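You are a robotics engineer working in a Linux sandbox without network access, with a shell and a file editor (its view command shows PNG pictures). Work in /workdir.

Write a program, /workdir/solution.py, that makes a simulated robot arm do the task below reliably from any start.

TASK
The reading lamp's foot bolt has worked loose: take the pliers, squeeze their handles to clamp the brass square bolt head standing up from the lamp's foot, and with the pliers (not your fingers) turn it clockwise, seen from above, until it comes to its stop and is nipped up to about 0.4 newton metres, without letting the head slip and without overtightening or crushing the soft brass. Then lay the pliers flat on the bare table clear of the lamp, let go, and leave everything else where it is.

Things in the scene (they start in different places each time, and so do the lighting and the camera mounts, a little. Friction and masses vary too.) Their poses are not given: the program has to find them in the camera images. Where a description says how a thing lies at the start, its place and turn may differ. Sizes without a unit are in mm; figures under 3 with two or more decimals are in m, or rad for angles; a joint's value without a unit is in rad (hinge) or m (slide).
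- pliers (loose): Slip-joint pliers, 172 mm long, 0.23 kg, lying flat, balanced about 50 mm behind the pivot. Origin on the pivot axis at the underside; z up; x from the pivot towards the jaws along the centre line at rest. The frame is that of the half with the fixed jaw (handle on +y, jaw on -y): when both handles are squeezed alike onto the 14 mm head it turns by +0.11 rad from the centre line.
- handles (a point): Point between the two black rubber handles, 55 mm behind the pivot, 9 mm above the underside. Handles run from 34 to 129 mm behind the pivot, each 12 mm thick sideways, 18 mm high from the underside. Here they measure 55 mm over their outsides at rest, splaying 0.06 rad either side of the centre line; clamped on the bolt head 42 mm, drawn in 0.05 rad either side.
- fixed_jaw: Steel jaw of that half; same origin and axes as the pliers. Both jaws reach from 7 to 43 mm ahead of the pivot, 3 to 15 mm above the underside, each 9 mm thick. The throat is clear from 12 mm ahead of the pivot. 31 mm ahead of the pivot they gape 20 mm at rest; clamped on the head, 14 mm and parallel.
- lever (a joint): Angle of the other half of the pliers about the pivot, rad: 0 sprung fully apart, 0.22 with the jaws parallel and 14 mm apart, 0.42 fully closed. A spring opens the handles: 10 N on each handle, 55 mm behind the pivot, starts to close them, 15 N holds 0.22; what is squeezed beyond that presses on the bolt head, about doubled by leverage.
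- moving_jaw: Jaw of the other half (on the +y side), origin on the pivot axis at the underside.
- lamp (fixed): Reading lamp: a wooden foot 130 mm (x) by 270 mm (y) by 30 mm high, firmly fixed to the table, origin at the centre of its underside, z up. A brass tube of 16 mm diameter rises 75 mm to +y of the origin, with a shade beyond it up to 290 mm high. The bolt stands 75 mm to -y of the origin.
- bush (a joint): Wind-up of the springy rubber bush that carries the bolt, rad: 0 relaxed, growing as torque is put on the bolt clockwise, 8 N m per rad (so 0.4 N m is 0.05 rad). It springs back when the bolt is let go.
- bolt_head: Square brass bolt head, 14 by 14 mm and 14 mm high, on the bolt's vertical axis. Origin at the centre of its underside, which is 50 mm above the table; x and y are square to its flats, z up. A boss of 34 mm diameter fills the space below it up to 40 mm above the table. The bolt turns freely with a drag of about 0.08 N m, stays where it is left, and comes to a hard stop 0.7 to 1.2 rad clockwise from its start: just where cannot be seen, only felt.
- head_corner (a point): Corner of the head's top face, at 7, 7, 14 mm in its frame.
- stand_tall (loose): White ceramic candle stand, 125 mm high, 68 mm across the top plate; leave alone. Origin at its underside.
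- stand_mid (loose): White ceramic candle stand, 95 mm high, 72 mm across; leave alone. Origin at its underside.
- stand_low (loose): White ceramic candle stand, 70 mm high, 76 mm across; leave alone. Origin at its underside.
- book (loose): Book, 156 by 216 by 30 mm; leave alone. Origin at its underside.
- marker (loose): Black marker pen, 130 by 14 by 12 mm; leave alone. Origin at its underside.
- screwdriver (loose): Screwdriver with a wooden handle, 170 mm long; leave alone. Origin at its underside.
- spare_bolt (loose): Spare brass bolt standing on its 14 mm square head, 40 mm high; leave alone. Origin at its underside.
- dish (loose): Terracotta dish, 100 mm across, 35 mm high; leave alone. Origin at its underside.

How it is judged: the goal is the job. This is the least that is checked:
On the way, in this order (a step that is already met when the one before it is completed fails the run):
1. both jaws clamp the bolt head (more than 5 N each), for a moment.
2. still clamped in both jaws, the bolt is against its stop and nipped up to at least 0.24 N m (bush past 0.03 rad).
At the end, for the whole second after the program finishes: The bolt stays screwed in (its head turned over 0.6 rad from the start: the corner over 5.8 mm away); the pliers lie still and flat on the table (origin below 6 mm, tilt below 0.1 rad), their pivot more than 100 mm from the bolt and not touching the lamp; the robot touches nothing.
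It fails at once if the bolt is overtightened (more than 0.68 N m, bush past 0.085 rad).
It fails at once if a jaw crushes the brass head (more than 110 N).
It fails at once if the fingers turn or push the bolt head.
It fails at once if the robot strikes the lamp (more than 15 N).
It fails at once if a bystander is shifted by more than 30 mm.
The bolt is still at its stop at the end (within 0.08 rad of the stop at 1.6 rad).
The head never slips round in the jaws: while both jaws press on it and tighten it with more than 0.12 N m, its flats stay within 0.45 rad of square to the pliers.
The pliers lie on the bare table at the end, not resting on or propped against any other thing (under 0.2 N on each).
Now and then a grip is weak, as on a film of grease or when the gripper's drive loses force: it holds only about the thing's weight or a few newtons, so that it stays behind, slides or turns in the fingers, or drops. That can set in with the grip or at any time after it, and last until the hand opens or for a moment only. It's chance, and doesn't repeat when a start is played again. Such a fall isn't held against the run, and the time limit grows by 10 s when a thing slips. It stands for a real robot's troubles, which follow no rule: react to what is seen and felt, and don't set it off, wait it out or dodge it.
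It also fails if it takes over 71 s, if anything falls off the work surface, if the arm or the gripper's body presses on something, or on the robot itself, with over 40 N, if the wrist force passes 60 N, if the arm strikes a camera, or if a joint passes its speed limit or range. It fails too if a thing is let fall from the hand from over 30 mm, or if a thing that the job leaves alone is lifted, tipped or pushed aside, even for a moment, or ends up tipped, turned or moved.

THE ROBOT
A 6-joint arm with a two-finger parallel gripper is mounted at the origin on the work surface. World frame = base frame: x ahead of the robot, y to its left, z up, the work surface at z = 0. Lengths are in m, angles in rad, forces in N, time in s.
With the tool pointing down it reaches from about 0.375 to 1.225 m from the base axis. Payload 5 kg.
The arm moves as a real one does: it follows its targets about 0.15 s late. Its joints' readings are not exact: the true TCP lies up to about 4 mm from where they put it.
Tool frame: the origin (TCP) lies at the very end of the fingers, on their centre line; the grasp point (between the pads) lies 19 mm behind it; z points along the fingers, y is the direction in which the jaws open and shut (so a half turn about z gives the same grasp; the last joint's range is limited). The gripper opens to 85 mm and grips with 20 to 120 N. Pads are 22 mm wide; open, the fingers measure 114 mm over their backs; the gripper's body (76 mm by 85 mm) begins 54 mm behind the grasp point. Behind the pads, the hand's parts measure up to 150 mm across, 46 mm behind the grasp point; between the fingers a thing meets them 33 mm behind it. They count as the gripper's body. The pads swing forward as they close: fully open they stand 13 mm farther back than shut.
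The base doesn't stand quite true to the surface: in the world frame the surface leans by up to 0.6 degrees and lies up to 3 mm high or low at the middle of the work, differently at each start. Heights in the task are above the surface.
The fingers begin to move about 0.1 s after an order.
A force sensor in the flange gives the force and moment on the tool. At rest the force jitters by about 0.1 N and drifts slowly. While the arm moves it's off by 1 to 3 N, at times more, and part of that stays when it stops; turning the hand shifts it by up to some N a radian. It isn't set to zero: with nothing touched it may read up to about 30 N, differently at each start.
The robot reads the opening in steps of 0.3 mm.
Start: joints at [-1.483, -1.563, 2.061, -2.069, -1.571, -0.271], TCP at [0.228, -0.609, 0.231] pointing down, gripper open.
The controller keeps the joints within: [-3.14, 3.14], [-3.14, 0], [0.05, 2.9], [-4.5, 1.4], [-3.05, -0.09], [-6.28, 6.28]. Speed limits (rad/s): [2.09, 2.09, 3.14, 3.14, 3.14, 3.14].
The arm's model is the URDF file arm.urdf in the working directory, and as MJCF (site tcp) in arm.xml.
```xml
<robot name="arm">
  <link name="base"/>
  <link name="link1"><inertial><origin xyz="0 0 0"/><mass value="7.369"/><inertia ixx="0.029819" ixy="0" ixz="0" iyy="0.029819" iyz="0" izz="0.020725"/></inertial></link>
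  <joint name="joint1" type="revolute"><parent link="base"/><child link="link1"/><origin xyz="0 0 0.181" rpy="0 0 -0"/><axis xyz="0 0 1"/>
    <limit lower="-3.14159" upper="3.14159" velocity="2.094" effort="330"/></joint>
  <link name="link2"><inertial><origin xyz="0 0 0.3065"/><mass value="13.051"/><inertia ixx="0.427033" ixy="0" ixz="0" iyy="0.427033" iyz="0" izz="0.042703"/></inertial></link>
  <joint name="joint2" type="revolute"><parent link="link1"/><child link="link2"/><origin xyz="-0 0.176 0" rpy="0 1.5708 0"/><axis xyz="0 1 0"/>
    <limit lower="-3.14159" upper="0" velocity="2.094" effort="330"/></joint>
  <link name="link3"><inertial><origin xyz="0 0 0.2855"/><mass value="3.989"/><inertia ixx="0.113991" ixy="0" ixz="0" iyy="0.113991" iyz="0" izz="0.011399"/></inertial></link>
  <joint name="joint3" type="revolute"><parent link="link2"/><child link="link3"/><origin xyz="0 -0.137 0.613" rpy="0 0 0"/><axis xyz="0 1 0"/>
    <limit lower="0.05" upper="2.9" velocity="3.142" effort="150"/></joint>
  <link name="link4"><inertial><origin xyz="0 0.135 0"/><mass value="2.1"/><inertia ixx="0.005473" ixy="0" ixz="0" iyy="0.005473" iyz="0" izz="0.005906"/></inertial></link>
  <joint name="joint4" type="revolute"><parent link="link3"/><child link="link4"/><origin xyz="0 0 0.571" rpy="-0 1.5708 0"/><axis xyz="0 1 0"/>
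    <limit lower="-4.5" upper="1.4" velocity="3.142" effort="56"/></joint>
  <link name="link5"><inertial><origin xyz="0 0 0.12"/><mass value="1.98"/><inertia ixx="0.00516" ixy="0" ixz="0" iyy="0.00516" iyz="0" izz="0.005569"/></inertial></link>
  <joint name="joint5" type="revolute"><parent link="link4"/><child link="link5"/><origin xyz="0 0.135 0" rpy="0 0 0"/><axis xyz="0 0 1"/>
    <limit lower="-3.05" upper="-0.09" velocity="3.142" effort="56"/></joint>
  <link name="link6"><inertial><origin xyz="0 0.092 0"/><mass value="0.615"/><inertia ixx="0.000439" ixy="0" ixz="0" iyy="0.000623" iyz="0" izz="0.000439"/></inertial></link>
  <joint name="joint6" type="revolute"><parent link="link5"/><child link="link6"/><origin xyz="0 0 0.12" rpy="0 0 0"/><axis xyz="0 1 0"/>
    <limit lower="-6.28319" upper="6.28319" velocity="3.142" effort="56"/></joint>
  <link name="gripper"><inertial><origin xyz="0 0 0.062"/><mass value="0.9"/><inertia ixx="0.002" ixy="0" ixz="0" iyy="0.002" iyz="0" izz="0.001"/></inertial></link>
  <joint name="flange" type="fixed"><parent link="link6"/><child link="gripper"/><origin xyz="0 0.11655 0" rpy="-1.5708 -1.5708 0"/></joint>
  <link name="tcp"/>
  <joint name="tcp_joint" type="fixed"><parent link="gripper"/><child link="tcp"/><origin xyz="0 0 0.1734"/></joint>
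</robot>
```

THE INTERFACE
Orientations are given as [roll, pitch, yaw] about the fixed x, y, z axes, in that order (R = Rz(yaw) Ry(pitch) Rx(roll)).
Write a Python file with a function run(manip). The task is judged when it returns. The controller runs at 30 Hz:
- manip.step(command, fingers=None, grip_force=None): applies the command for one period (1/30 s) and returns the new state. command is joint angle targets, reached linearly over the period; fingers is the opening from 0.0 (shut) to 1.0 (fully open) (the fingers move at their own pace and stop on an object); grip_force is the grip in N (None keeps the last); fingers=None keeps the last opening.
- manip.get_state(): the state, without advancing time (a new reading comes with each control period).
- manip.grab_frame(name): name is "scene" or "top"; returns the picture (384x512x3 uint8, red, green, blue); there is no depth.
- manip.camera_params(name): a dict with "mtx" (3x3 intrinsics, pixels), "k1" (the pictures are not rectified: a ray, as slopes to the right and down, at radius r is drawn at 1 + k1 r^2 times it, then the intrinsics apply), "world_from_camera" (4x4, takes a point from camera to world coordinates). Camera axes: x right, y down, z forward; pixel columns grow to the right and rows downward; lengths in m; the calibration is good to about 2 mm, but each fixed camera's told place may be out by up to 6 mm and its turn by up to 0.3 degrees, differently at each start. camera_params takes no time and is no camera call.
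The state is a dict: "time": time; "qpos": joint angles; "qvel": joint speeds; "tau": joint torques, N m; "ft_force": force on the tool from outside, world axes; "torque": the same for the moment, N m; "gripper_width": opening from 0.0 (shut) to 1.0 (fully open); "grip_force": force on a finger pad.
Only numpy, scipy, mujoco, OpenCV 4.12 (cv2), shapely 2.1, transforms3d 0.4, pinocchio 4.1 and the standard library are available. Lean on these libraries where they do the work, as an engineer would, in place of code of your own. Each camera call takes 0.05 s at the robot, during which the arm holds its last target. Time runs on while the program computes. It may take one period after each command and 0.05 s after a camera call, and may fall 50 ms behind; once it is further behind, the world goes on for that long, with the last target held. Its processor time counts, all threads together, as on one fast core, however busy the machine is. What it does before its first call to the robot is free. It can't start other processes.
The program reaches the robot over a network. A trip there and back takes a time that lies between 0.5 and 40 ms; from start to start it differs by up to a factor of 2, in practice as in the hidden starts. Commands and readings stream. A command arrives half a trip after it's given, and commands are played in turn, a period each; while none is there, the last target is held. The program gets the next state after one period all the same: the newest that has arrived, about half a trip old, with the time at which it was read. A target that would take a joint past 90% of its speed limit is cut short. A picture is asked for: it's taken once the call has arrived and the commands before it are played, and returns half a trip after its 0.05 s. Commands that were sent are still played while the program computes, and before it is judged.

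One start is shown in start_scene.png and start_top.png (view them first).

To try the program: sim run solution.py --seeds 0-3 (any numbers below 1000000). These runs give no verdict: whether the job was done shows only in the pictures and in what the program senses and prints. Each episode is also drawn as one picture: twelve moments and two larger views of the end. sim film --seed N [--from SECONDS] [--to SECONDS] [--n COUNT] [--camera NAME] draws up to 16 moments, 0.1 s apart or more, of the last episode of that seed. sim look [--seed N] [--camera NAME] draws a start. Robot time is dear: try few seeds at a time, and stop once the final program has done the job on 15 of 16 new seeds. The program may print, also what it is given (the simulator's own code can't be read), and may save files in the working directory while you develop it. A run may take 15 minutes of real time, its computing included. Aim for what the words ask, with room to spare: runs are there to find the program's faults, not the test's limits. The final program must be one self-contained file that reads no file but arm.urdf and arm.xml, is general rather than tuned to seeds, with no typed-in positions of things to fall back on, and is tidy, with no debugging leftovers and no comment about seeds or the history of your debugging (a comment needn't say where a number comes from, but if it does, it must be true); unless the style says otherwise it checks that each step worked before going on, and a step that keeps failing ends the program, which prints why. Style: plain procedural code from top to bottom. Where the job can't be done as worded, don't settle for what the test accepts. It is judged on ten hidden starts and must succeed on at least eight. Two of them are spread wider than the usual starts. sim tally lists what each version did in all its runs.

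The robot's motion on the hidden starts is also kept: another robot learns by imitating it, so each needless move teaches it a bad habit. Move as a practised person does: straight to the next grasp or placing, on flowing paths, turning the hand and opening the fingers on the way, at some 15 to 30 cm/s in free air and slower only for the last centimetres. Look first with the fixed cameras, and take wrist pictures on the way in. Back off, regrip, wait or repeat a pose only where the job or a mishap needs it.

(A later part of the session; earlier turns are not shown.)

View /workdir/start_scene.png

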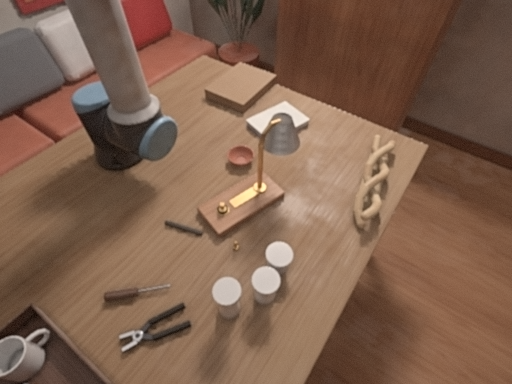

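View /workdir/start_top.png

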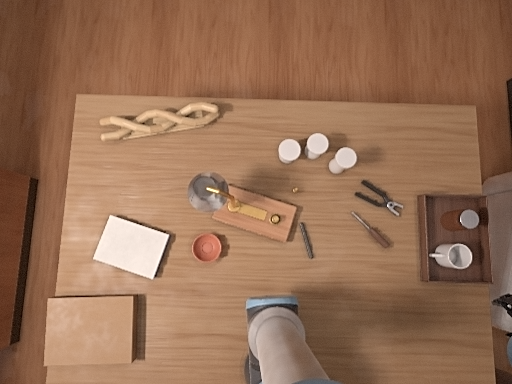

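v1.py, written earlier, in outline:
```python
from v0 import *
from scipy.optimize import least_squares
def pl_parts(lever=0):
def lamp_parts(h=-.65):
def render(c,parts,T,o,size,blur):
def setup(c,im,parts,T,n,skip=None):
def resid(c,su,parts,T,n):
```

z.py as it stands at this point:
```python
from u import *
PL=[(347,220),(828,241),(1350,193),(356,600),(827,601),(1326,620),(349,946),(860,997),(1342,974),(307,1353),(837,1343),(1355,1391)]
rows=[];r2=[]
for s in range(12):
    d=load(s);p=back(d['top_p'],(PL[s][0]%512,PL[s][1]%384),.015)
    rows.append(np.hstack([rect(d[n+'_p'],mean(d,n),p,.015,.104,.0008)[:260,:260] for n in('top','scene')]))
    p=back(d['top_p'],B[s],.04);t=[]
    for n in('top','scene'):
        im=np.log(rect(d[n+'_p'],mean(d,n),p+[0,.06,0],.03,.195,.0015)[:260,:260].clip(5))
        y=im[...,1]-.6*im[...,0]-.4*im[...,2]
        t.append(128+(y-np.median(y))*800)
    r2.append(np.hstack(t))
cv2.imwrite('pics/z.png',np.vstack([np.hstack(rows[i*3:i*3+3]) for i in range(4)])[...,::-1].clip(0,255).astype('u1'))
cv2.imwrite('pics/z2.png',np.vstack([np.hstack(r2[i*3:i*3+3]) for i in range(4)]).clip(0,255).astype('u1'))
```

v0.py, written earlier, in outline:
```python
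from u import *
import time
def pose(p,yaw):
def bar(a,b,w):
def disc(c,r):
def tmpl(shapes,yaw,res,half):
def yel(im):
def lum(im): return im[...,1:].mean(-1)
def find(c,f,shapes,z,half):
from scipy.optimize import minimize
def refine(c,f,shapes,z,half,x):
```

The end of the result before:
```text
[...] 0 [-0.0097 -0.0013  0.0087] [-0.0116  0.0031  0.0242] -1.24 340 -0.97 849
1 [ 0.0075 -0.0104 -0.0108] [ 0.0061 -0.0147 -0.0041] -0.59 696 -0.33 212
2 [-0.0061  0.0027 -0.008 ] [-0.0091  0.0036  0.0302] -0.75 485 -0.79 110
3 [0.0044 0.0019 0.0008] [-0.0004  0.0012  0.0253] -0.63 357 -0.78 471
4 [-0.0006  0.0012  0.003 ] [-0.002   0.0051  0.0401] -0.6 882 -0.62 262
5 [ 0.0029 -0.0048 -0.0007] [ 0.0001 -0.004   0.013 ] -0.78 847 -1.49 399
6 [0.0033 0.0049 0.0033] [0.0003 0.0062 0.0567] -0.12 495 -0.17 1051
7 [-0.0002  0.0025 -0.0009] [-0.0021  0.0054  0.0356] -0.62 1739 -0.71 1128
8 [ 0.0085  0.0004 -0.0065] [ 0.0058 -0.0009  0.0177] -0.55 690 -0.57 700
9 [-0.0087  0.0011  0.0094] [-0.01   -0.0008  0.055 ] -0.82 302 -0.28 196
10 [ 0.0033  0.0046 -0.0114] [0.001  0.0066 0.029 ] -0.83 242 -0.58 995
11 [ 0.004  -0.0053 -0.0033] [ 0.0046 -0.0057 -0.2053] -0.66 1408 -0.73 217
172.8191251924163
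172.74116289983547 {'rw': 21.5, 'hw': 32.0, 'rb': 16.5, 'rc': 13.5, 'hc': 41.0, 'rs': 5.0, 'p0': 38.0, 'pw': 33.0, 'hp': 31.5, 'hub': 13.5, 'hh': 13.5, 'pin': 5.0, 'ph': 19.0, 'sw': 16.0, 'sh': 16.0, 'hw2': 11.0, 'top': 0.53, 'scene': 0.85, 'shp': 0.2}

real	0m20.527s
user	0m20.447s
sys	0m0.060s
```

```bash
cd /workdir; cat > z.py <<'E'
from v1 import *
init,g=pickle.load(open('data/init2.pk','rb'));i0=pickle.load(open('data/init.pk','rb'))
rows=[]
for s in range(12):
    d=load(s);t=[]
    for n in('top','scene'):
        y=init[s][n][1];im=rect(d[n+'_p'],mean(d,n),y[:2],.064,.026,.0002,i0[s]['top'][1][2],cv2.INTER_LANCZOS4)[:260,:260]
        g=im@np.float32([.3,.59,.11]);lo,hi=np.percentile(g,[8,99.5]);t.append((g-lo)/(hi-lo)*255)
    rows.append(np.hstack(t))
    print(s,[np.std(d[n][0].astype(float)-d[n][1]).round(2) for n in ('top','scene')], [np.round(cv2.phaseCorrelate(d[n][0][...,1].astype(float),d[n][2][...,1].astype(float))[0],2) for n in ('top','scene')])
cv2.imwrite('pics/z.png',np.vstack([np.hstack(rows[i*3:i*3+3]) for i in range(4)]).clip(0,255).astype('u1'))
E
python3 z.py
```

View /workdir/pics/z.png

```text
0 [np.float64(2.54), np.float64(2.93)] [array([-0.01,  0.  ]), array([-0.  ,  0.01])]
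1 [np.float64(2.59), np.float64(2.83)] [array([-0.01, -0.  ]), array([ 0.01, -0.  ])]
2 [np.float64(2.85), np.float64(2.93)] [array([-0.01,  0.  ]), array([0.01, 0.01])]
3 [np.float64(2.48), np.float64(2.79)] [array([-0.01, -0.01]), array([-0.,  0.])]
4 [np.float64(2.61), np.float64(2.92)] [array([0., 0.]), array([-0., -0.])]
5 [np.float64(2.89), np.float64(2.92)] [array([ 0., -0.]), array([ 0., -0.])]
6 [np.float64(2.81), np.float64(3.05)] [array([ 0.01, -0.  ]), array([ 0.  , -0.01])]
7 [np.float64(2.71), np.float64(2.97)] [array([0.02, 0.01]), array([-0.  , -0.01])]
8 [np.float64(2.9), np.float64(2.81)] [array([ 0.01, -0.  ]), array([-0., -0.])]
9 [np.float64(2.77), np.float64(2.89)] [array([ 0., -0.]), array([-0.01,  0.  ])]
10 [np.float64(2.94), np.float64(2.92)] [array([-0.  ,  0.01]), array([-0.01,  0.01])]
11 [np.float64(2.73), np.float64(3.0)] [array([-0.  ,  0.02]), array([ 0., -0.])]
```

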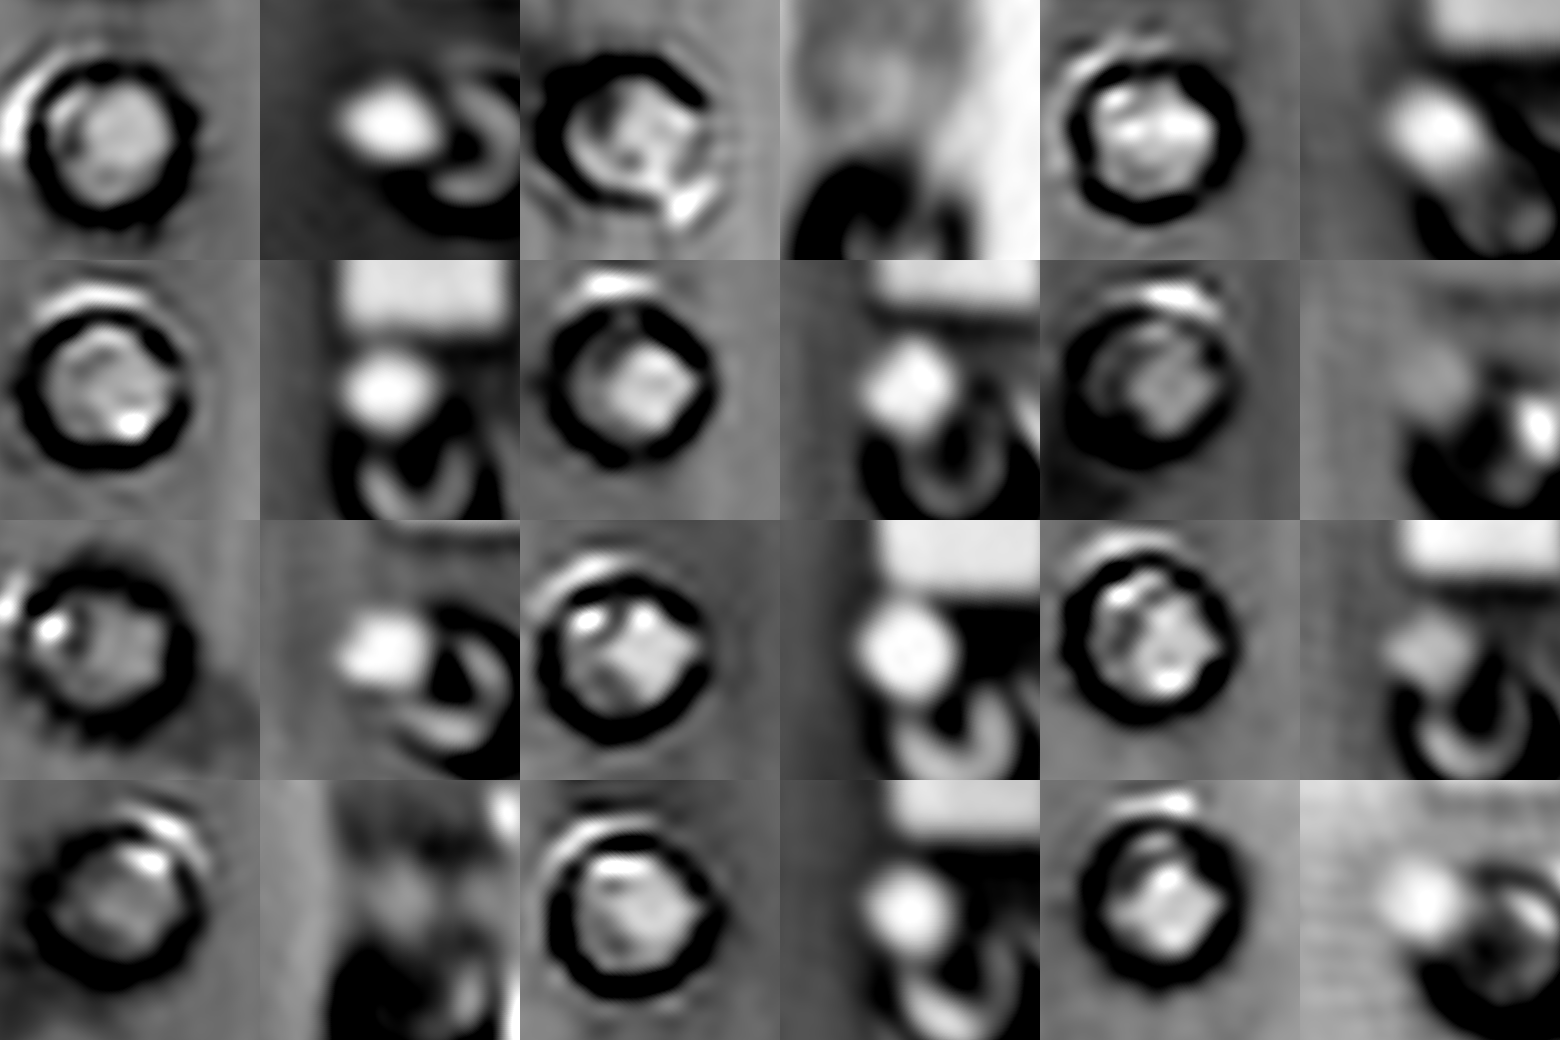

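```bash
cd /workdir; cat > v2.py <<'E'
from v0 import *
from v1 import gn
cv2.setNumThreads(1)
G=dict(rw=21.5,hw=32,rb=17,hb=40,rc=13.5,hc=41,rs=5,p0=36,pw=34,hs=14,ht=64,top=.53,scene=.85,topshp=.4,sceneshp=0.,gam=1.)
S=10
def parts(h):
    sq=bar((-G['hs']/2,0),(G['hs']/2,0),G['hs'])@pose([0,0,0],h)[:2,:2].T
    return [(bar((0,G['p0']),(0,135),G['pw']),30,31,1,1),(disc((0,0),G['rw']),30,G['hw'],2,2),(disc((0,0),G['rb']),G['hw'],G['hb'],3,4),(disc((0,0),G['rc']),G['hb'],G['hc'],5,5),(disc((0,0),G['rs']),G['hc'],50,6,6),(sq,50,G['ht'],7,8)]
def render(c,parts,T,o,size,blur):
    lab=np.zeros((size[1]*S,size[0]*S),np.uint8)
    for p,z0,z1,mt,ms in parts:
        n=len(p);P=np.c_[np.vstack([p,p]),np.repeat([z0,z1],n)]*.001
        q=(((proj(c,P@T[:3,:3].T+T[:3,3])-o+.5)*S-.5)*16).round().astype(np.int32)
        cv2.fillConvexPoly(lab,cv2.convexHull(q),ms,shift=4);cv2.fillConvexPoly(lab,q[n:],mt,shift=4)
    C=np.dstack([cv2.resize(cv2.compare(lab,k,cv2.CMP_EQ),tuple(size),interpolation=cv2.INTER_AREA) for k in range(9)]).astype(np.float32)/255
    C=cv2.GaussianBlur(C,(7,7),blur[0])
    return C+blur[1]*(C-cv2.GaussianBlur(C,(7,7),1.2))
def mk(d,n,y):
    c=d[n+'_p'];im=mean(d,n);T=pose([*y[:2],0],y[2])
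    u=proj(c,np.r_[y[:2],.04]);uh=proj(c,np.r_[y[:2],.06]);o=u.round().astype(int)-14;size=(28,28)
    I=im[o[1]:o[1]+28,o[0]:o[0]+28];Y,X=np.mgrid[:28,:28];z=X+o[0]-u[0]+1j*(Y+o[1]-u[1]);zh=X+o[0]-uh[0]+1j*(Y+o[1]-uh[1])
    m=(abs(z)<8)|(abs(zh)<5.5);z=z[m];zh=zh[m];a=np.angle(z);F=np.stack([f(k*a) for k in range(1,5) for f in(np.cos,np.sin)],1)
    I=I[m];b=np.median(I,0);b/=np.linalg.norm(b);W=np.eye(3)-.5*np.outer(b,b)
    def f(x,show=False):
        C=render(c,parts(x[2]),pose([*x[:2],0],y[2]),o,size,(G[n],G[n+'shp']))[m]
        A=np.hstack([C*30,C[:,5:6]*F,C[:,2:3]*F,C[:,:1]*F[:,:4],C[:,3:4]*F[:,:2]*.5,C[:,8:9]*np.c_[zh.real,zh.imag]*.7]).astype(float)
        Yv=(I/I.mean())**G['gam']*I.mean()/G['gam']@W
        P=A@np.linalg.solve(A.T@A+.05*np.eye(A.shape[1]),A.T@Yv)
        if show:
            o1=np.zeros((28,28,3));o2=o1.copy();o1[m]=I;o2[m]=P@np.linalg.inv(W);return np.hstack([o1[2:-4,3:-3],o2[2:-4,3:-3]])
        return Yv-P
    return f
if __name__=='__main__':
  i0=pickle.load(open('data/init.pk','rb'));init,_=pickle.load(open('data/init2.pk','rb'));D=[load(s) for s in range(12)]
  for rep in range(4):
    items=[]
    for s,d in enumerate(D):
      hs=[];xs=[]
      for n in('top','scene'):
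        y=np.r_[init[s][n][1][:2],i0[s][n][1][2]];f=mk(d,n,y)
        x=np.r_[y[:2],-.65]
        for _ in range(2):
          x[:2]=gn(lambda p:f([*p,x[2]]),x[:2],np.array([.0006,.0006]))
          H=np.arange(16)*-np.pi/32;e=np.log([(f([*x[:2],h])**2).sum() for h in H]);z=-(e*np.exp(4j*H)).mean();x[2]=np.angle(z)/4%(np.pi/2)-np.pi/2
        hs+=[round(x[2],2),round(abs(z),3)];items.append((f,x));xs.append(x[:2]);init[s][n][1][:2]=x[:2]
      if rep==3:print(s,((xs[1]-xs[0])*1e3).round(1),((init[s]['scene'][0]-init[s]['top'][0])[:2]*1e3).round(1),[((xs[k]-i0[s][n][1][:2])@pose([0,0,0],y[2])[:2,:2]*1e3).round(1) for k,n in enumerate(('top','scene'))],*hs)
    tot=lambda:sum(np.log((f(x)**2).mean()) for f,x in items)
    best=tot();print(best)
    for k in G:
      if k in('gam','ht'):continue
      st=.04 if k in('top','scene') else .15 if 'shp' in k else .5
      for sg in(1,-1):
        while 1:
          G[k]+=sg*st;t=tot()
          if t<best-.03:best=t
          else:G[k]-=sg*st;break
    print(best,G)
  r=[f(x,1) for f,x in items]
  cv2.imwrite('pics/z.png',cv2.resize(np.vstack([np.hstack(r[i*4:i*4+4]) for i in range(6)]),None,fx=9,fy=9,interpolation=0)[...,::-1].clip(0,255).astype('u1'))
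E
time OMP_NUM_THREADS=1 python3 v2.py
```

View /workdir/pics/z.png

```text
62.73106056741984
60.28234970579964 {'rw': 21.0, 'hw': 33.5, 'rb': 16.5, 'hb': 39.5, 'rc': 13.5, 'hc': 40.5, 'rs': 6.0, 'p0': 39.0, 'pw': 34.0, 'hs': 14.0, 'ht': 64, 'top': 0.49000000000000005, 'scene': 0.8099999999999999, 'topshp': 0.4, 'sceneshp': 0.15, 'gam': 1.0}
58.626210297206725
58.310557678773144 {'rw': 21.0, 'hw': 34.0, 'rb': 16.5, 'hb': 39.5, 'rc': 13.0, 'hc': 40.5, 'rs': 6.0, 'p0': 39.0, 'pw': 34.0, 'hs': 14.0, 'ht': 64, 'top': 0.45000000000000007, 'scene': 0.8099999999999999, 'topshp': 0.4, 'sceneshp': 0.29999999999999993, 'gam': 1.0}
58.31293420810255
58.173955574932954 {'rw': 21.0, 'hw': 34.0, 'rb': 16.5, 'hb': 39.5, 'rc': 13.0, 'hc': 40.0, 'rs': 6.0, 'p0': 39.0, 'pw': 34.0, 'hs': 14.0, 'ht': 64, 'top': 0.45000000000000007, 'scene': 0.85, 'topshp': 0.4, 'sceneshp': 0.44999999999999996, 'gam': 1.0}
0 [-10.2   1.8] [-9.7 -1.3] [array([-1.1, -0.8]), array([ 2.6, -3.2])] -1.17 0.044 -1.26 0.044
1 [  6.9 -12.6] [  7.5 -10.4] [array([0. , 0.3]), array([-1.3,  1.2])] -0.6 0.09 -0.36 0.042
2 [-8.5  2.9] [-6.1  2.7] [array([-0.1, -0.7]), array([ 1.1, -2.7])] -0.73 0.093 -0.67 0.054
3 [0.1 0.9] [4.4 1.9] [array([-0.8, -0.5]), array([ 0.4, -1.7])] -0.44 0.081 -0.75 0.063
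4 [-1.9  4. ] [-0.6  1.2] [array([-0.8,  0.1]), array([ 0.7, -2.1])] -0.6 0.082 -0.76 0.091
5 [ 1.1 -3.7] [ 2.9 -4.8] [array([ 0. , -2.1]), array([ 1. , -3.3])] -0.8 0.064 -0.7 0.019
6 [1.8 3.9] [3.3 4.9] [array([-1.4, -0.2]), array([ 1.6, -1.4])] -0.33 0.047 -0.19 0.072
7 [-2.2  5.6] [-0.2  2.5] [array([-0.9, -1.4]), array([ 1.2, -4.4])] -0.64 0.134 -0.85 0.081
8 [ 6.7 -2.4] [8.5 0.4] [array([-0.2,  0.2]), array([ 0.4, -1.2])] -0.44 0.026 -0.76 0.107
9 [-9.2 -0.7] [-8.7  1.1] [array([-1. , -1.2]), array([-0.1, -4.1])] -0.48 0.107 -0.77 0.034
10 [1.6 6.5] [3.3 4.6] [array([-1.,  0.]), array([ 0.9, -4.2])] -0.39 0.019 -0.96 0.06
11 [ 4. -5.] [ 4.  -5.3] [array([-0.2,  0.2]), array([ 1.3, -1.9])] -0.69 0.156 -0.75 0.041
58.312784381811966
58.08463764546381 {'rw': 21.0, 'hw': 34.5, 'rb': 16.5, 'hb': 39.0, 'rc': 13.0, 'hc': 40.5, 'rs': 6.0, 'p0': 39.0, 'pw': 34.5, 'hs': 14.0, 'ht': 64, 'top': 0.45000000000000007, 'scene': 0.85, 'topshp': 0.4, 'sceneshp': 0.44999999999999996, 'gam': 1.0}

real	0m15.198s
user	0m15.033s
sys	0m0.144s
```

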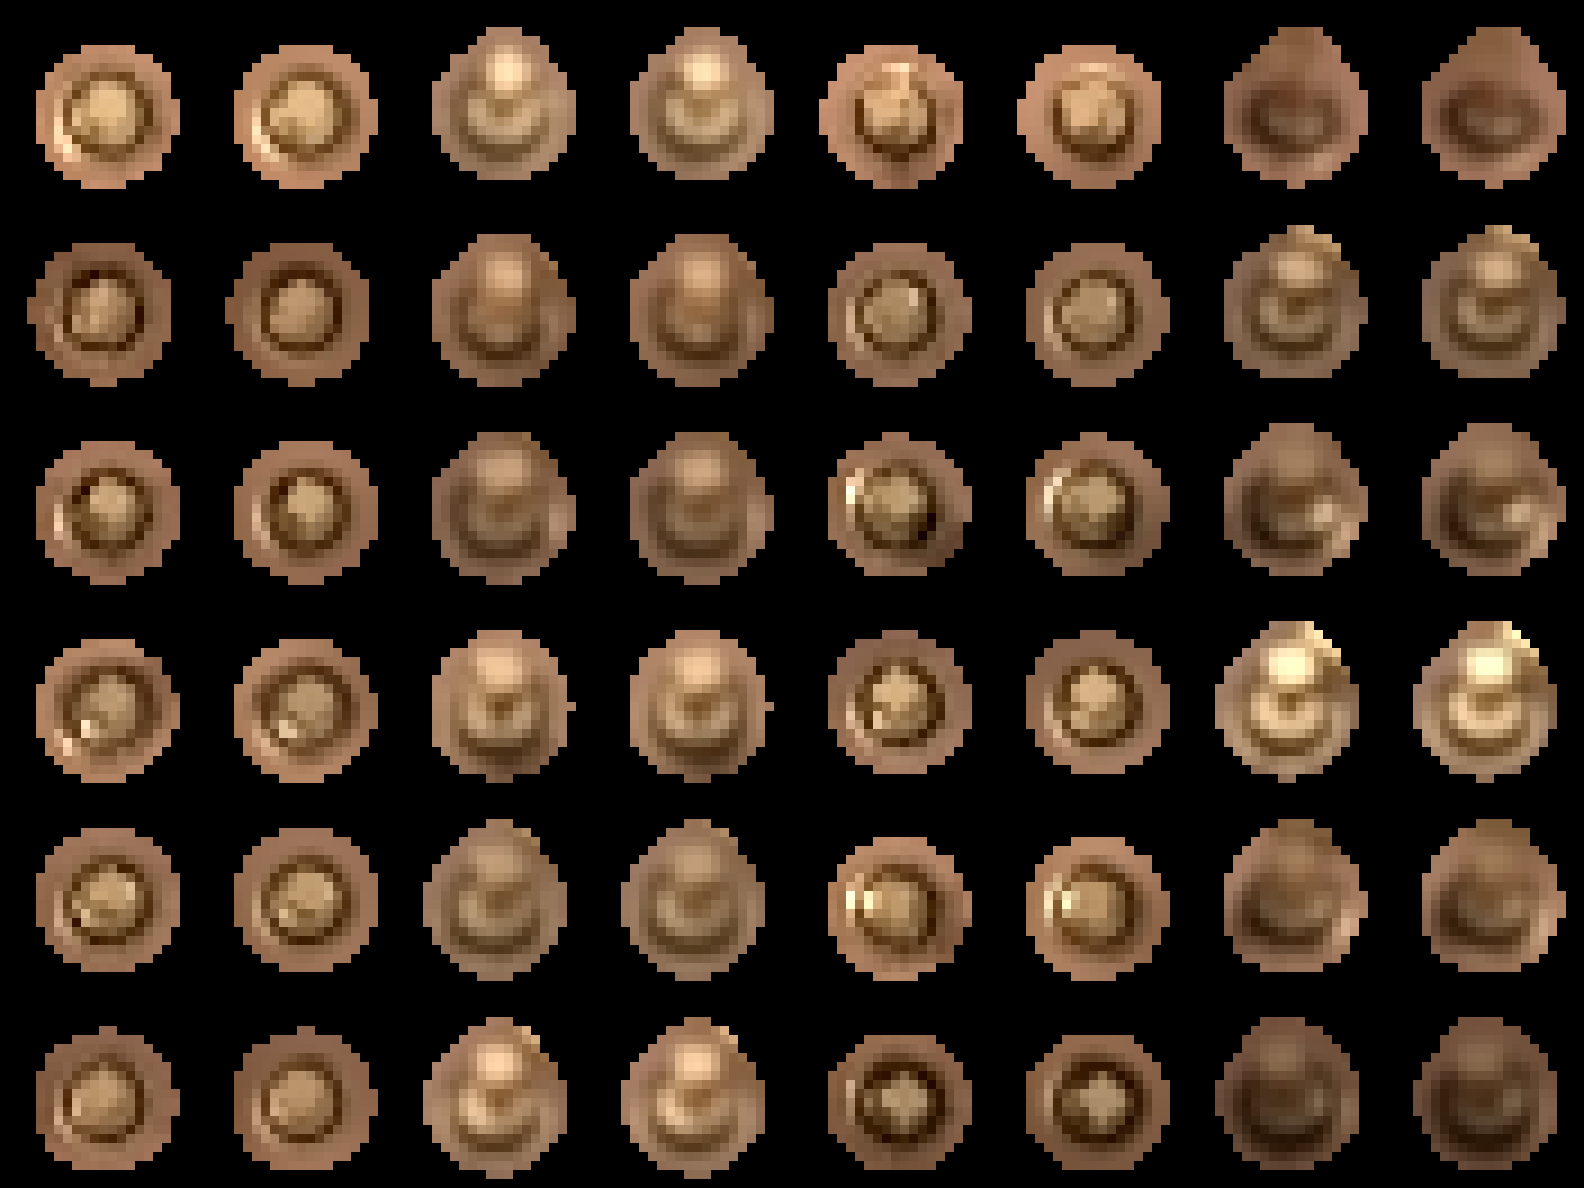

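```bash
cd /workdir; cat > e1.py <<'E'
import numpy as np, pickle, mujoco
from scipy.spatial.transform import Rotation as Ro
SEED=4
init,_=pickle.load(open('/workdir/data/init2.pk','rb'));i0=pickle.load(open('/workdir/data/init.pk','rb'))
M=mujoco.MjModel.from_xml_path('arm.xml');D=mujoco.MjData(M)
def fk(q):
    D.qpos[:]=q;mujoco.mj_kinematics(M,D);return D.site_xpos[0].copy(),D.site_xmat[0].reshape(3,3).copy()
def ik(x,q):
    R=Ro.from_euler('xyz',[np.pi,0,x[3]]).as_matrix();J=np.zeros((6,6))
    for _ in range(3):
        p,r=fk(q);mujoco.mj_comPos(M,D);mujoco.mj_jacSite(M,D,J[:3],J[3:],0)
        q=q+np.linalg.solve(J,np.r_[x[:3]-p,Ro.from_matrix(R@r.T).as_rotvec()])
    return q
def run(m):
    s=m.get_state();q=s['qpos'];p,R=fk(q);x=np.r_[p,np.arctan2(R[1,0],R[0,0])];print(x)
    log=[];pics=[];w=1.
    def mv(y,T,tag,w1=None,F=None):
        nonlocal q,x,w
        y=np.array(y,float);n=int(T*30);w1=w if w1 is None else w1
        for i in range(1,n+1):
            u=i/n;u=u**3*(10-15*u+6*u*u);c=x+(y-x)*u;q=ik(c,q);s=m.step(q,w+(w1-w)*u,F);log.append(dict(s,cmd=c,tag=tag,w=w+(w1-w)*u))
        x=y;w=w1
    def pic():pics.append({**{n:[m.grab_frame(n)] for n in('top','scene')},**{n+'_p':m.camera_params(n) for n in('top','scene')},'state':m.get_state()})
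    pl=(init[SEED]['top'][0]+init[SEED]['scene'][0])/2;b=(init[SEED]['top'][1]+init[SEED]['scene'][1])/2
    u=lambda a:np.array([np.cos(a),np.sin(a)])
    g=pl[:2]-.05*u(pl[2]);k=np.round((x[3]-pl[2])/np.pi)*np.pi
    mv([*g,.1,pl[2]+k],2.5,'go',.85);mv([*g,.015,pl[2]+k],1,'down');mv([*g,.0,pl[2]+k],1,'down2');mv(x,.3,'w')
    mv(x,.6,'close',58/85,20);mv(x,1.5,'close2',52/85);mv(x,.3,'w')
    mv(x+[0,0,.1,0],1,'lift');mv(x,.5,'w');pic()
    h=i0[SEED]['top'][1][2]+np.pi/2-.68;a=x[3]+(h+k-x[3]+np.pi)%(2*np.pi)-np.pi
    x0=x.copy()
    mv([*(b[:2]-.125*u(h)),.1,a],3,'carry');mv(x-[0,0,.05,0],.8,'low');mv(x,.5,'w');pic()
    mv([*(b[:2]-.081*u(h)),.1,a],.8,'up');mv(x,.5,'w');pic()
    mv([*(b[:2]-.081*u(h-.8)),.1,a-.8],3,'airturn');mv(x,.5,'w');pic()
    mv(x,1.5,'sq',42/85);mv(x,.3,'w');mv(x,1.5,'unsq',53/85);mv(x,.5,'w');pic()
    pickle.dump((log,pics),open('/workdir/data/e1.pk','wb'))
E
sim run e1.py --seeds 4; cat > pl.py <<'E'
from e1 import *
import cv2
log,pics=pickle.load(open('data/e1.pk','rb'))
np.set_printoptions(suppress=True,linewidth=200)
for s in log[::5]:
    p,R=fk(s['qpos']);print('%.2f %-7s'%(s['time'],s['tag']),((p-s['cmd'][:3])*1e3).round(1),(s['ft_force']-log[0]['ft_force']).round(1),(s['torque']-log[0]['torque']).round(3),'%.1f %.1f %.1f'%(s['w']*85,s['gripper_width']*85,s['grip_force']))
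cv2.imwrite('pics/z.png',np.vstack([np.hstack([cv2.resize(p[n][0][100:300,170:430],None,fx=2,fy=2,interpolation=2) for p in pics[:3]]) for n in('top','scene')])[...,::-1])
E
python3 pl.py; ls pics
```

View /workdir/pics/z.png

```text
seed 4: ran (23.56 s)
  peaks (forces smoothed over 0.04 s; joint_speed as a share of its limit): {'wrist_N': 42.38, 'joint_speed': 0.45}
  printed:
    [ 0.2282459  -0.60862605  0.23133992 -1.21199407]
seed 4 drawn, picture: /workdir/pics/film_13_4.png
1 run
0.03 go      [-0. -0.  0.] [0. 0. 0.] [0. 0. 0.] 85.0 84.9 0.0
0.19 go      [-1.1 -2.   0.6] [-0.2 -0.3  0.2] [-0.022  0.015  0.002] 84.9 84.9 0.0
0.36 go      [-5.1 -8.6  2.4] [-0.2 -0.8  0.1] [-0.058  0.016  0.009] 84.7 84.9 0.0
0.53 go      [-10.9 -18.6   5.2] [ 0.2 -0.7 -0.1] [-0.073  0.056  0.008] 84.1 84.4 0.0
0.69 go      [-17.4 -29.8   8.4] [-0.6 -0.6  0.5] [-0.076  0.054  0.01 ] 83.2 83.9 0.0
0.86 go      [-23.4 -40.4  11.4] [0.1 0.1 0.2] [-0.067  0.048  0.007] 82.1 82.9 0.0
1.02 go      [-28.  -48.7  13.7] [-0.7 -0.4  0.3] [-0.064  0.056  0.012] 80.7 81.7 0.0
1.19 go      [-30.8 -54.   15.2] [-0.8  0.5 -0.5] [-0.023  0.004  0.024] 79.1 80.1 0.0
1.36 go      [-31.6 -55.6  15.6] [ 0.8  1.2 -0.4] [ 0.018 -0.     0.026] 77.5 78.6 0.0
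1.52 go      [-30.1 -53.3  14.8] [-0.3  0.1 -1.1] [ 0.019 -0.001  0.024] 76.0 77.1 0.0
1.69 go      [-26.8 -47.3  13.1] [-0.9  0.4  0.1] [ 0.048 -0.022  0.016] 74.7 75.6 0.0
1.86 go      [-21.8 -38.3  10.7] [1.  1.7 0.4] [ 0.088 -0.054  0.016] 73.6 74.3 0.0
2.02 go      [-15.7 -27.5   7.6] [-0.4  1.5  0.2] [ 0.107 -0.058  0.041] 72.9 73.3 0.0
2.19 go      [ -9.4 -16.3   4.5] [-0.1  1.4  0.2] [ 0.132 -0.027  0.036] 72.4 72.8 0.0
2.36 go      [-4.  -6.7  1.9] [ 0.4  1.2 -0. ] [ 0.107 -0.035  0.021] 72.3 72.3 0.0
2.52 down    [-0.8 -1.2  0.4] [-0.4  1.6  0. ] [ 0.079 -0.013  0.033] 72.2 72.3 0.0
2.69 down    [-0.  -0.1  4.6] [-0.7  1.3  0.7] [0.054 0.013 0.038] 72.2 72.3 0.0
2.86 down    [ 0.2 -0.1 15.5] [-0.3  0.8  0.6] [ 0.035 -0.006  0.025] 72.2 72.3 0.0
3.02 down    [ 0.2 -0.1 23.4] [-0.8  1.2  0.9] [0.043 0.027 0.042] 72.2 72.3 0.0
3.19 down    [ 0.2 -0.1 22.1] [0.8 1.1 0.3] [ 0.038 -0.012  0.02 ] 72.2 72.3 0.0
3.36 down    [ 0.  -0.  12.4] [0.2 1.3 0.1] [ 0.029 -0.006  0.028] 72.2 72.3 0.0
3.52 down2   [-0.1  0.1  2.6] [-0.3  1.3 -0. ] [0.037 0.012 0.021] 72.2 72.3 0.0
3.69 down2   [-0.1  0.   1. ] [0.1 1.4 0.3] [ 0.052 -0.001  0.009] 72.2 72.3 0.0
3.86 down2   [ 0.  -0.   2.8] [-0.2  1.5  0.5] [0.033 0.    0.018] 72.2 72.3 0.0
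4.03 down2   [ 0.  -0.   4.1] [-0.3  1.3  0.2] [ 0.043 -0.009  0.021] 72.2 72.3 0.0
4.19 down2   [ 0.  -0.   3.9] [-0.4  0.5  0.2] [0.044 0.025 0.022] 72.2 72.3 0.0
4.36 down2   [-0.   0.   2.2] [-0.1  1.1  0.3] [0.023 0.006 0.031] 72.2 72.3 0.0
4.53 w       [-0.   0.   0.5] [0.  1.4 0.2] [ 0.028 -0.007  0.019] 72.2 72.3 0.0
4.69 w       [-0.  0.  0.] [-0.1  1.4  0.2] [0.039 0.001 0.019] 72.2 72.3 0.0
4.86 close   [-0. -0.  0.] [-0.2  1.2  0.5] [0.027 0.007 0.049] 72.1 72.3 0.0
5.03 close   [0. 0. 0.] [-0.2  1.4  0.4] [0.048 0.002 0.021] 68.0 71.3 0.0
5.19 close   [ 0.1 -0.   0.1] [1.4 1.3 1.7] [ 0.071 -0.327  0.016] 61.0 65.7 0.4
5.36 close   [-0.2 -0.2  0.3] [-19.6   6.5  38.5] [ 1.384  6.627 -0.205] 58.0 60.9 19.0
5.53 close2  [-0.3 -0.2  0.4] [-19.6   5.9  37.6] [ 1.249  6.677 -0.163] 58.0 60.7 18.6
5.69 close2  [-0.3 -0.2  0.4] [-19.7   5.8  37.3] [ 1.269  6.691 -0.184] 57.7 60.7 18.6
5.86 close2  [-0.3 -0.2  0.4] [-19.8   5.8  37.4] [ 1.228  6.686 -0.169] 56.9 60.7 18.6
6.03 close2  [-0.3 -0.2  0.4] [-19.8   5.9  37.5] [ 1.263  6.666 -0.183] 55.9 60.7 18.6
6.19 close2  [-0.3 -0.2  0.4] [-19.8   5.8  37.4] [ 1.255  6.69  -0.194] 54.6 60.7 18.6
6.36 close2  [-0.3 -0.2  0.4] [-19.8   5.9  37.5] [ 1.258  6.697 -0.209] 53.5 60.7 18.6
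6.53 close2  [-0.3 -0.2  0.4] [-19.7   5.8  37.4] [ 1.26   6.687 -0.182] 52.6 60.7 18.6
6.69 close2  [-0.3 -0.2  0.4] [-19.6   5.9  37.5] [ 1.241  6.68  -0.194] 52.1 60.7 18.6
6.86 close2  [-0.3 -0.2  0.4] [-19.8   5.8  37.5] [ 1.248  6.694 -0.18 ] 52.0 60.7 18.6
7.03 w       [-0.3 -0.3  0.4] [-19.8   5.8  37.5] [ 1.247  6.682 -0.175] 52.0 60.7 18.6
7.19 w       [-0.3 -0.2  0.4] [-19.8   5.8  37.7] [ 1.268  6.694 -0.207] 52.0 60.7 18.6
7.36 lift    [-0.4 -0.2 -3.1] [-21.3   4.2  34.5] [ 0.78   7.09  -0.137] 52.0 60.4 17.2
7.53 lift    [ -0.3   0.1 -15.6] [-0.1  1.2 -3.2] [ 0.036 -0.003  0.015] 52.0 52.1 9.5
7.69 lift    [ -0.2   0.1 -26.7] [ 0.1  1.5 -2.6] [0.034 0.01  0.034] 52.0 52.1 9.5
7.86 lift    [  0.   -0.  -27.6] [ 0.4  1.7 -2.1] [ 0.048 -0.014  0.025] 52.0 52.1 9.5
8.03 lift    [  0.2  -0.1 -17.5] [-0.3  1.4 -1.5] [ 0.034 -0.004  0.022] 52.0 52.1 9.5
8.19 lift    [ 0.1 -0.1 -4.7] [-0.   1.1 -1.7] [ 0.046 -0.038  0.024] 52.0 52.1 9.5
8.36 w       [-0.   0.  -0.6] [-0.4  1.8 -2.2] [0.043 0.001 0.021] 52.0 52.1 9.5
8.53 w       [-0.1  0.1 -0.2] [-0.1  1.5 -2.6] [ 0.055 -0.009  0.035] 52.0 52.1 9.5
8.69 w       [-0.1  0.1 -0.1] [ 0.   1.5 -2.5] [ 0.047 -0.015  0.013] 52.0 52.1 9.5
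8.99 carry   [-0.2 -0.  -0.1] [-0.2  1.5 -2.6] [ 0.04  -0.018  0.023] 52.0 52.1 9.5
9.16 carry   [-0.6 -0.8 -0.1] [-0.3  1.5 -2.1] [ 0.038 -0.003  0.023] 52.0 52.1 9.5
9.32 carry   [-1.2 -2.  -0.1] [-0.3  0.8 -1.9] [ 0.015 -0.     0.02 ] 52.0 52.1 9.5
9.49 carry   [-1.9 -3.6 -0.1] [-0.2  0.7 -1.9] [0.004 0.016 0.001] 52.0 52.1 9.5
9.66 carry   [-2.7 -5.2 -0.1] [ 0.2  0.1 -1.6] [ 0.005 -0.018  0.005] 52.0 52.1 9.5
9.82 carry   [-3.4 -6.8 -0.1] [ 0.2 -1.1 -2. ] [-0.014 -0.012 -0.001] 52.0 52.1 9.5
9.99 carry   [-4.1 -8.1 -0.1] [ 0.2 -1.3 -1.5] [-0.02  -0.037 -0.015] 52.0 52.1 9.5
10.16 carry   [-4.5 -9.  -0.1] [ 1.  -1.5 -2.2] [-0.012 -0.064 -0.043] 52.0 52.1 9.5
10.32 carry   [-4.7 -9.5 -0.1] [ 2.2 -1.9 -3. ] [-0.015 -0.084 -0.061] 52.0 52.1 9.5
10.49 carry   [-4.8 -9.6 -0.1] [ 2.8 -2.4 -2.4] [ 0.009 -0.127 -0.087] 52.0 52.1 9.5
10.66 carry   [-4.6 -9.1 -0.1] [ 4.2 -1.7 -2.2] [ 0.018 -0.147 -0.105] 52.0 52.1 9.5
10.82 carry   [-4.2 -8.3 -0.1] [ 5.6 -1.8 -2.8] [ 0.026 -0.18  -0.118] 52.0 52.1 9.5
10.99 carry   [-3.6 -7.  -0.2] [ 6.3 -0.1 -2.5] [ 0.057 -0.182 -0.133] 52.0 52.1 9.5
11.16 carry   [-2.9 -5.5 -0.2] [ 6.8 -0.3 -1.8] [ 0.08  -0.217 -0.147] 52.0 52.1 9.5
11.32 carry   [-2.1 -3.9 -0.1] [ 6.9  0.1 -2.8] [ 0.092 -0.204 -0.129] 52.0 52.1 9.5
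11.49 carry   [-1.3 -2.3 -0.1] [ 7.6  0.6 -2.6] [ 0.087 -0.193 -0.158] 52.0 52.1 9.5
11.66 carry   [-0.7 -1.  -0.1] [ 7.9  1.3 -2.4] [ 0.119 -0.222 -0.165] 52.0 52.1 9.5
11.82 carry   [-0.3 -0.2 -0.2] [ 7.5  0.8 -2. ] [ 0.102 -0.198 -0.136] 52.0 52.1 9.5
11.99 low     [-0.1  0.   2.9] [ 7.6  0.7 -1.8] [ 0.085 -0.186 -0.125] 52.0 52.1 9.5
12.16 low     [ 0.   0.  12.5] [ 7.4  1.5 -0.7] [ 0.102 -0.193 -0.139] 52.0 52.1 9.5
12.32 low     [ 0.  -0.  17.3] [ 7.5  1.7 -0.4] [ 0.09  -0.203 -0.14 ] 52.0 52.1 9.5
12.49 low     [-0.1  0.  11.6] [ 7.4  0.5 -2.4] [ 0.082 -0.216 -0.139] 52.0 52.1 9.5
12.66 w       [-0.3  0.1  2.5] [ 7.6  1.3 -2.1] [ 0.072 -0.196 -0.132] 52.0 52.1 9.5
12.82 w       [-0.2  0.1  0.1] [ 7.6  0.9 -1.7] [ 0.078 -0.212 -0.136] 52.0 52.1 9.5
12.99 w       [-0.2  0.1 -0.1] [ 7.6  1.  -1.6] [ 0.085 -0.214 -0.144] 52.0 52.1 9.5
13.29 up      [-0.2  0.  -0.2] [ 7.4  1.  -1.7] [ 0.095 -0.191 -0.146] 52.0 52.1 9.5
13.46 up      [-2.5 -3.4 -4.9] [ 7.3  0.8 -2.3] [ 0.053 -0.181 -0.134] 52.0 52.1 9.5
13.62 up      [ -7.2 -10.3 -14.5] [ 6.8  1.2 -3.4] [ 0.03  -0.146 -0.148] 52.0 52.1 9.5
13.79 up      [ -8.5 -12.4 -17.3] [ 7.2  0.3 -2.7] [ 0.076 -0.192 -0.13 ] 52.0 52.1 9.5
13.96 up      [-4.7 -7.2 -9.9] [ 7.3  1.3 -1.7] [ 0.151 -0.236 -0.136] 52.0 52.1 9.5
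14.12 w       [-0.8 -1.3 -1.8] [ 7.6  1.7 -2.2] [ 0.134 -0.263 -0.139] 52.0 52.1 9.5
14.29 w       [-0.2 -0.1 -0.3] [ 7.5  1.  -2.8] [ 0.112 -0.212 -0.133] 52.0 52.1 9.5
14.46 w       [-0.2  0.  -0.2] [ 7.4  1.  -2.5] [ 0.091 -0.211 -0.134] 52.0 52.1 9.5
14.76 airturn [-0.2  0.  -0.2] [ 7.5  1.  -2.4] [ 0.095 -0.198 -0.137] 52.0 52.1 9.5
14.93 airturn [-0.  -0.1 -0.2] [ 7.6  1.1 -2.6] [ 0.092 -0.192 -0.142] 52.0 52.1 9.5
15.09 airturn [ 0.3 -0.7 -0.2] [ 7.4  0.2 -2.7] [ 0.082 -0.207 -0.142] 52.0 52.1 9.5
15.26 airturn [ 0.8 -1.4 -0.2] [ 7.9  0.5 -2.5] [ 0.07  -0.211 -0.149] 52.0 52.1 9.5
15.43 airturn [ 1.4 -2.3 -0.2] [ 7.4  0.8 -1.7] [ 0.075 -0.189 -0.125] 52.0 52.1 9.5
15.59 airturn [ 1.9 -3.2 -0.2] [ 7.6  0.5 -1.9] [ 0.065 -0.209 -0.14 ] 52.0 52.1 9.5
15.76 airturn [ 2.5 -3.9 -0.1] [ 7.8  0.4 -2.1] [ 0.075 -0.215 -0.14 ] 52.0 52.1 9.5
15.93 airturn [ 2.9 -4.6 -0.2] [ 7.7 -0.5 -2.1] [ 0.056 -0.206 -0.132] 52.0 52.1 9.5
16.09 airturn [ 3.1 -5.  -0.2] [ 7.1 -0.7 -2.8] [ 0.06  -0.21  -0.158] 52.0 52.1 9.5
16.26 airturn [ 3.3 -5.1 -0.2] [ 7.1 -1.  -2.6] [ 0.039 -0.19  -0.139] 52.0 52.1 9.5
16.43 airturn [ 3.2 -5.1 -0.2] [ 6.6 -0.6 -1.8] [ 0.048 -0.184 -0.142] 52.0 52.1 9.5
16.59 airturn [ 3.  -4.7 -0.2] [ 7.  -2.1 -2.4] [ 0.033 -0.191 -0.136] 52.0 52.1 9.5
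16.76 airturn [ 2.6 -4.2 -0.2] [ 6.6 -1.1 -2.4] [ 0.028 -0.173 -0.125] 52.0 52.1 9.5
16.93 airturn [ 2.1 -3.5 -0.2] [ 6.1 -1.2 -1.9] [ 0.033 -0.185 -0.123] 52.0 52.1 9.5
17.09 airturn [ 1.6 -2.6 -0.2] [ 5.8 -1.1 -2. ] [ 0.04  -0.147 -0.124] 52.0 52.1 9.5
17.26 airturn [ 1.  -1.7 -0.2] [ 5.8 -1.8 -2.2] [ 0.036 -0.178 -0.136] 52.0 52.1 9.5
17.43 airturn [ 0.5 -0.9 -0.2] [ 5.8 -1.5 -2.3] [ 0.025 -0.18  -0.126] 52.0 52.1 9.5
17.59 airturn [ 0.1 -0.3 -0.2] [ 5.8 -1.2 -2. ] [ 0.023 -0.175 -0.117] 52.0 52.1 9.5
17.76 w       [-0.1 -0.  -0.2] [ 6.  -1.3 -2. ] [ 0.021 -0.201 -0.134] 52.0 52.1 9.5
17.93 w       [-0.2  0.  -0.2] [ 5.8 -1.3 -1.9] [ 0.029 -0.199 -0.106] 52.0 52.1 9.5
18.09 w       [-0.2  0.  -0.1] [ 5.8 -1.2 -2.1] [ 0.021 -0.188 -0.139] 52.0 52.1 9.5
18.38 sq      [-0.2  0.  -0.2] [ 5.8 -1.3 -2. ] [ 0.016 -0.182 -0.113] 52.0 52.1 9.5
18.55 sq      [-0.2  0.  -0.2] [ 5.9 -1.4 -2.1] [ 0.    -0.178 -0.123] 51.7 52.1 9.5
18.72 sq      [-0.2  0.  -0.2] [ 5.8 -1.3 -2. ] [ 0.024 -0.174 -0.106] 50.8 51.6 9.7
18.88 sq      [-0.2  0.  -0.1] [ 5.7 -1.3 -2. ] [ 0.009 -0.181 -0.114] 49.2 50.6 10.1
19.05 sq      [-0.2  0.  -0.2] [ 5.9 -1.6 -2. ] [ 0.006 -0.179 -0.11 ] 47.2 48.8 11.0
19.22 sq      [-0.2  0.  -0.2] [ 5.8 -1.6 -2.1] [-0.005 -0.154 -0.103] 45.2 46.8 13.9
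19.38 sq      [-0.2  0.  -0.2] [ 5.8 -1.5 -2. ] [ 0.017 -0.18  -0.13 ] 43.5 44.7 16.1
19.55 sq      [-0.2  0.  -0.2] [ 5.8 -1.3 -2.2] [ 0.014 -0.186 -0.113] 42.4 43.5 17.1
19.72 sq      [-0.2  0.  -0.2] [ 5.7 -1.3 -2. ] [ 0.029 -0.168 -0.105] 42.0 42.5 17.6
19.88 w       [-0.2  0.  -0.2] [ 5.8 -1.4 -1.9] [ 0.01  -0.179 -0.119] 42.0 42.2 17.7
20.05 w       [-0.2  0.  -0.2] [ 5.8 -1.2 -2.2] [ 0.007 -0.16  -0.131] 42.0 42.2 17.7
20.22 unsq    [-0.2  0.  -0.1] [ 5.8 -1.3 -2. ] [ 0.024 -0.174 -0.128] 42.0 42.2 17.7
20.38 unsq    [-0.2  0.  -0.2] [ 5.9 -1.2 -2.2] [ 0.017 -0.173 -0.123] 42.5 42.2 17.7
20.55 unsq    [-0.2  0.  -0.2] [ 5.7 -1.5 -1.9] [ 0.038 -0.194 -0.109] 43.6 42.7 17.3
20.72 unsq    [-0.2  0.  -0.2] [ 5.9 -1.4 -1.9] [ 0.045 -0.176 -0.113] 45.5 44.2 16.3
20.88 unsq    [-0.2  0.  -0.2] [ 5.8 -1.1 -2. ] [ 0.033 -0.176 -0.13 ] 47.7 46.3 14.5
21.05 unsq    [-0.2  0.  -0.1] [ 5.9 -1.2 -1.9] [ 0.045 -0.197 -0.117] 49.9 48.5 11.2
21.22 unsq    [-0.2  0.  -0.2] [ 5.8 -1.3 -1.9] [ 0.023 -0.181 -0.11 ] 51.7 50.6 10.1
21.38 unsq    [-0.2  0.  -0.1] [ 5.7 -1.1 -1.9] [ 0.041 -0.191 -0.13 ] 52.7 52.1 9.5
21.55 unsq    [-0.2  0.  -0.2] [ 5.8 -1.2 -1.9] [ 0.019 -0.179 -0.124] 53.0 52.8 9.2
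21.72 w       [-0.2  0.  -0.2] [ 5.6 -1.1 -2.1] [ 0.041 -0.187 -0.108] 53.0 53.1 9.1
21.88 w       [-0.2  0.  -0.1] [ 5.6 -1.3 -1.8] [ 0.027 -0.182 -0.123] 53.0 53.1 9.1
22.05 w       [-0.2  0.  -0.2] [ 5.7 -1.3 -1.7] [ 0.023 -0.176 -0.122] 53.0 53.1 9.2
film_13_4.png
look_1.png
look_2.png
look_3.png
look_4.png
m_scene.png
m_top.png
z.png
z2.png
```

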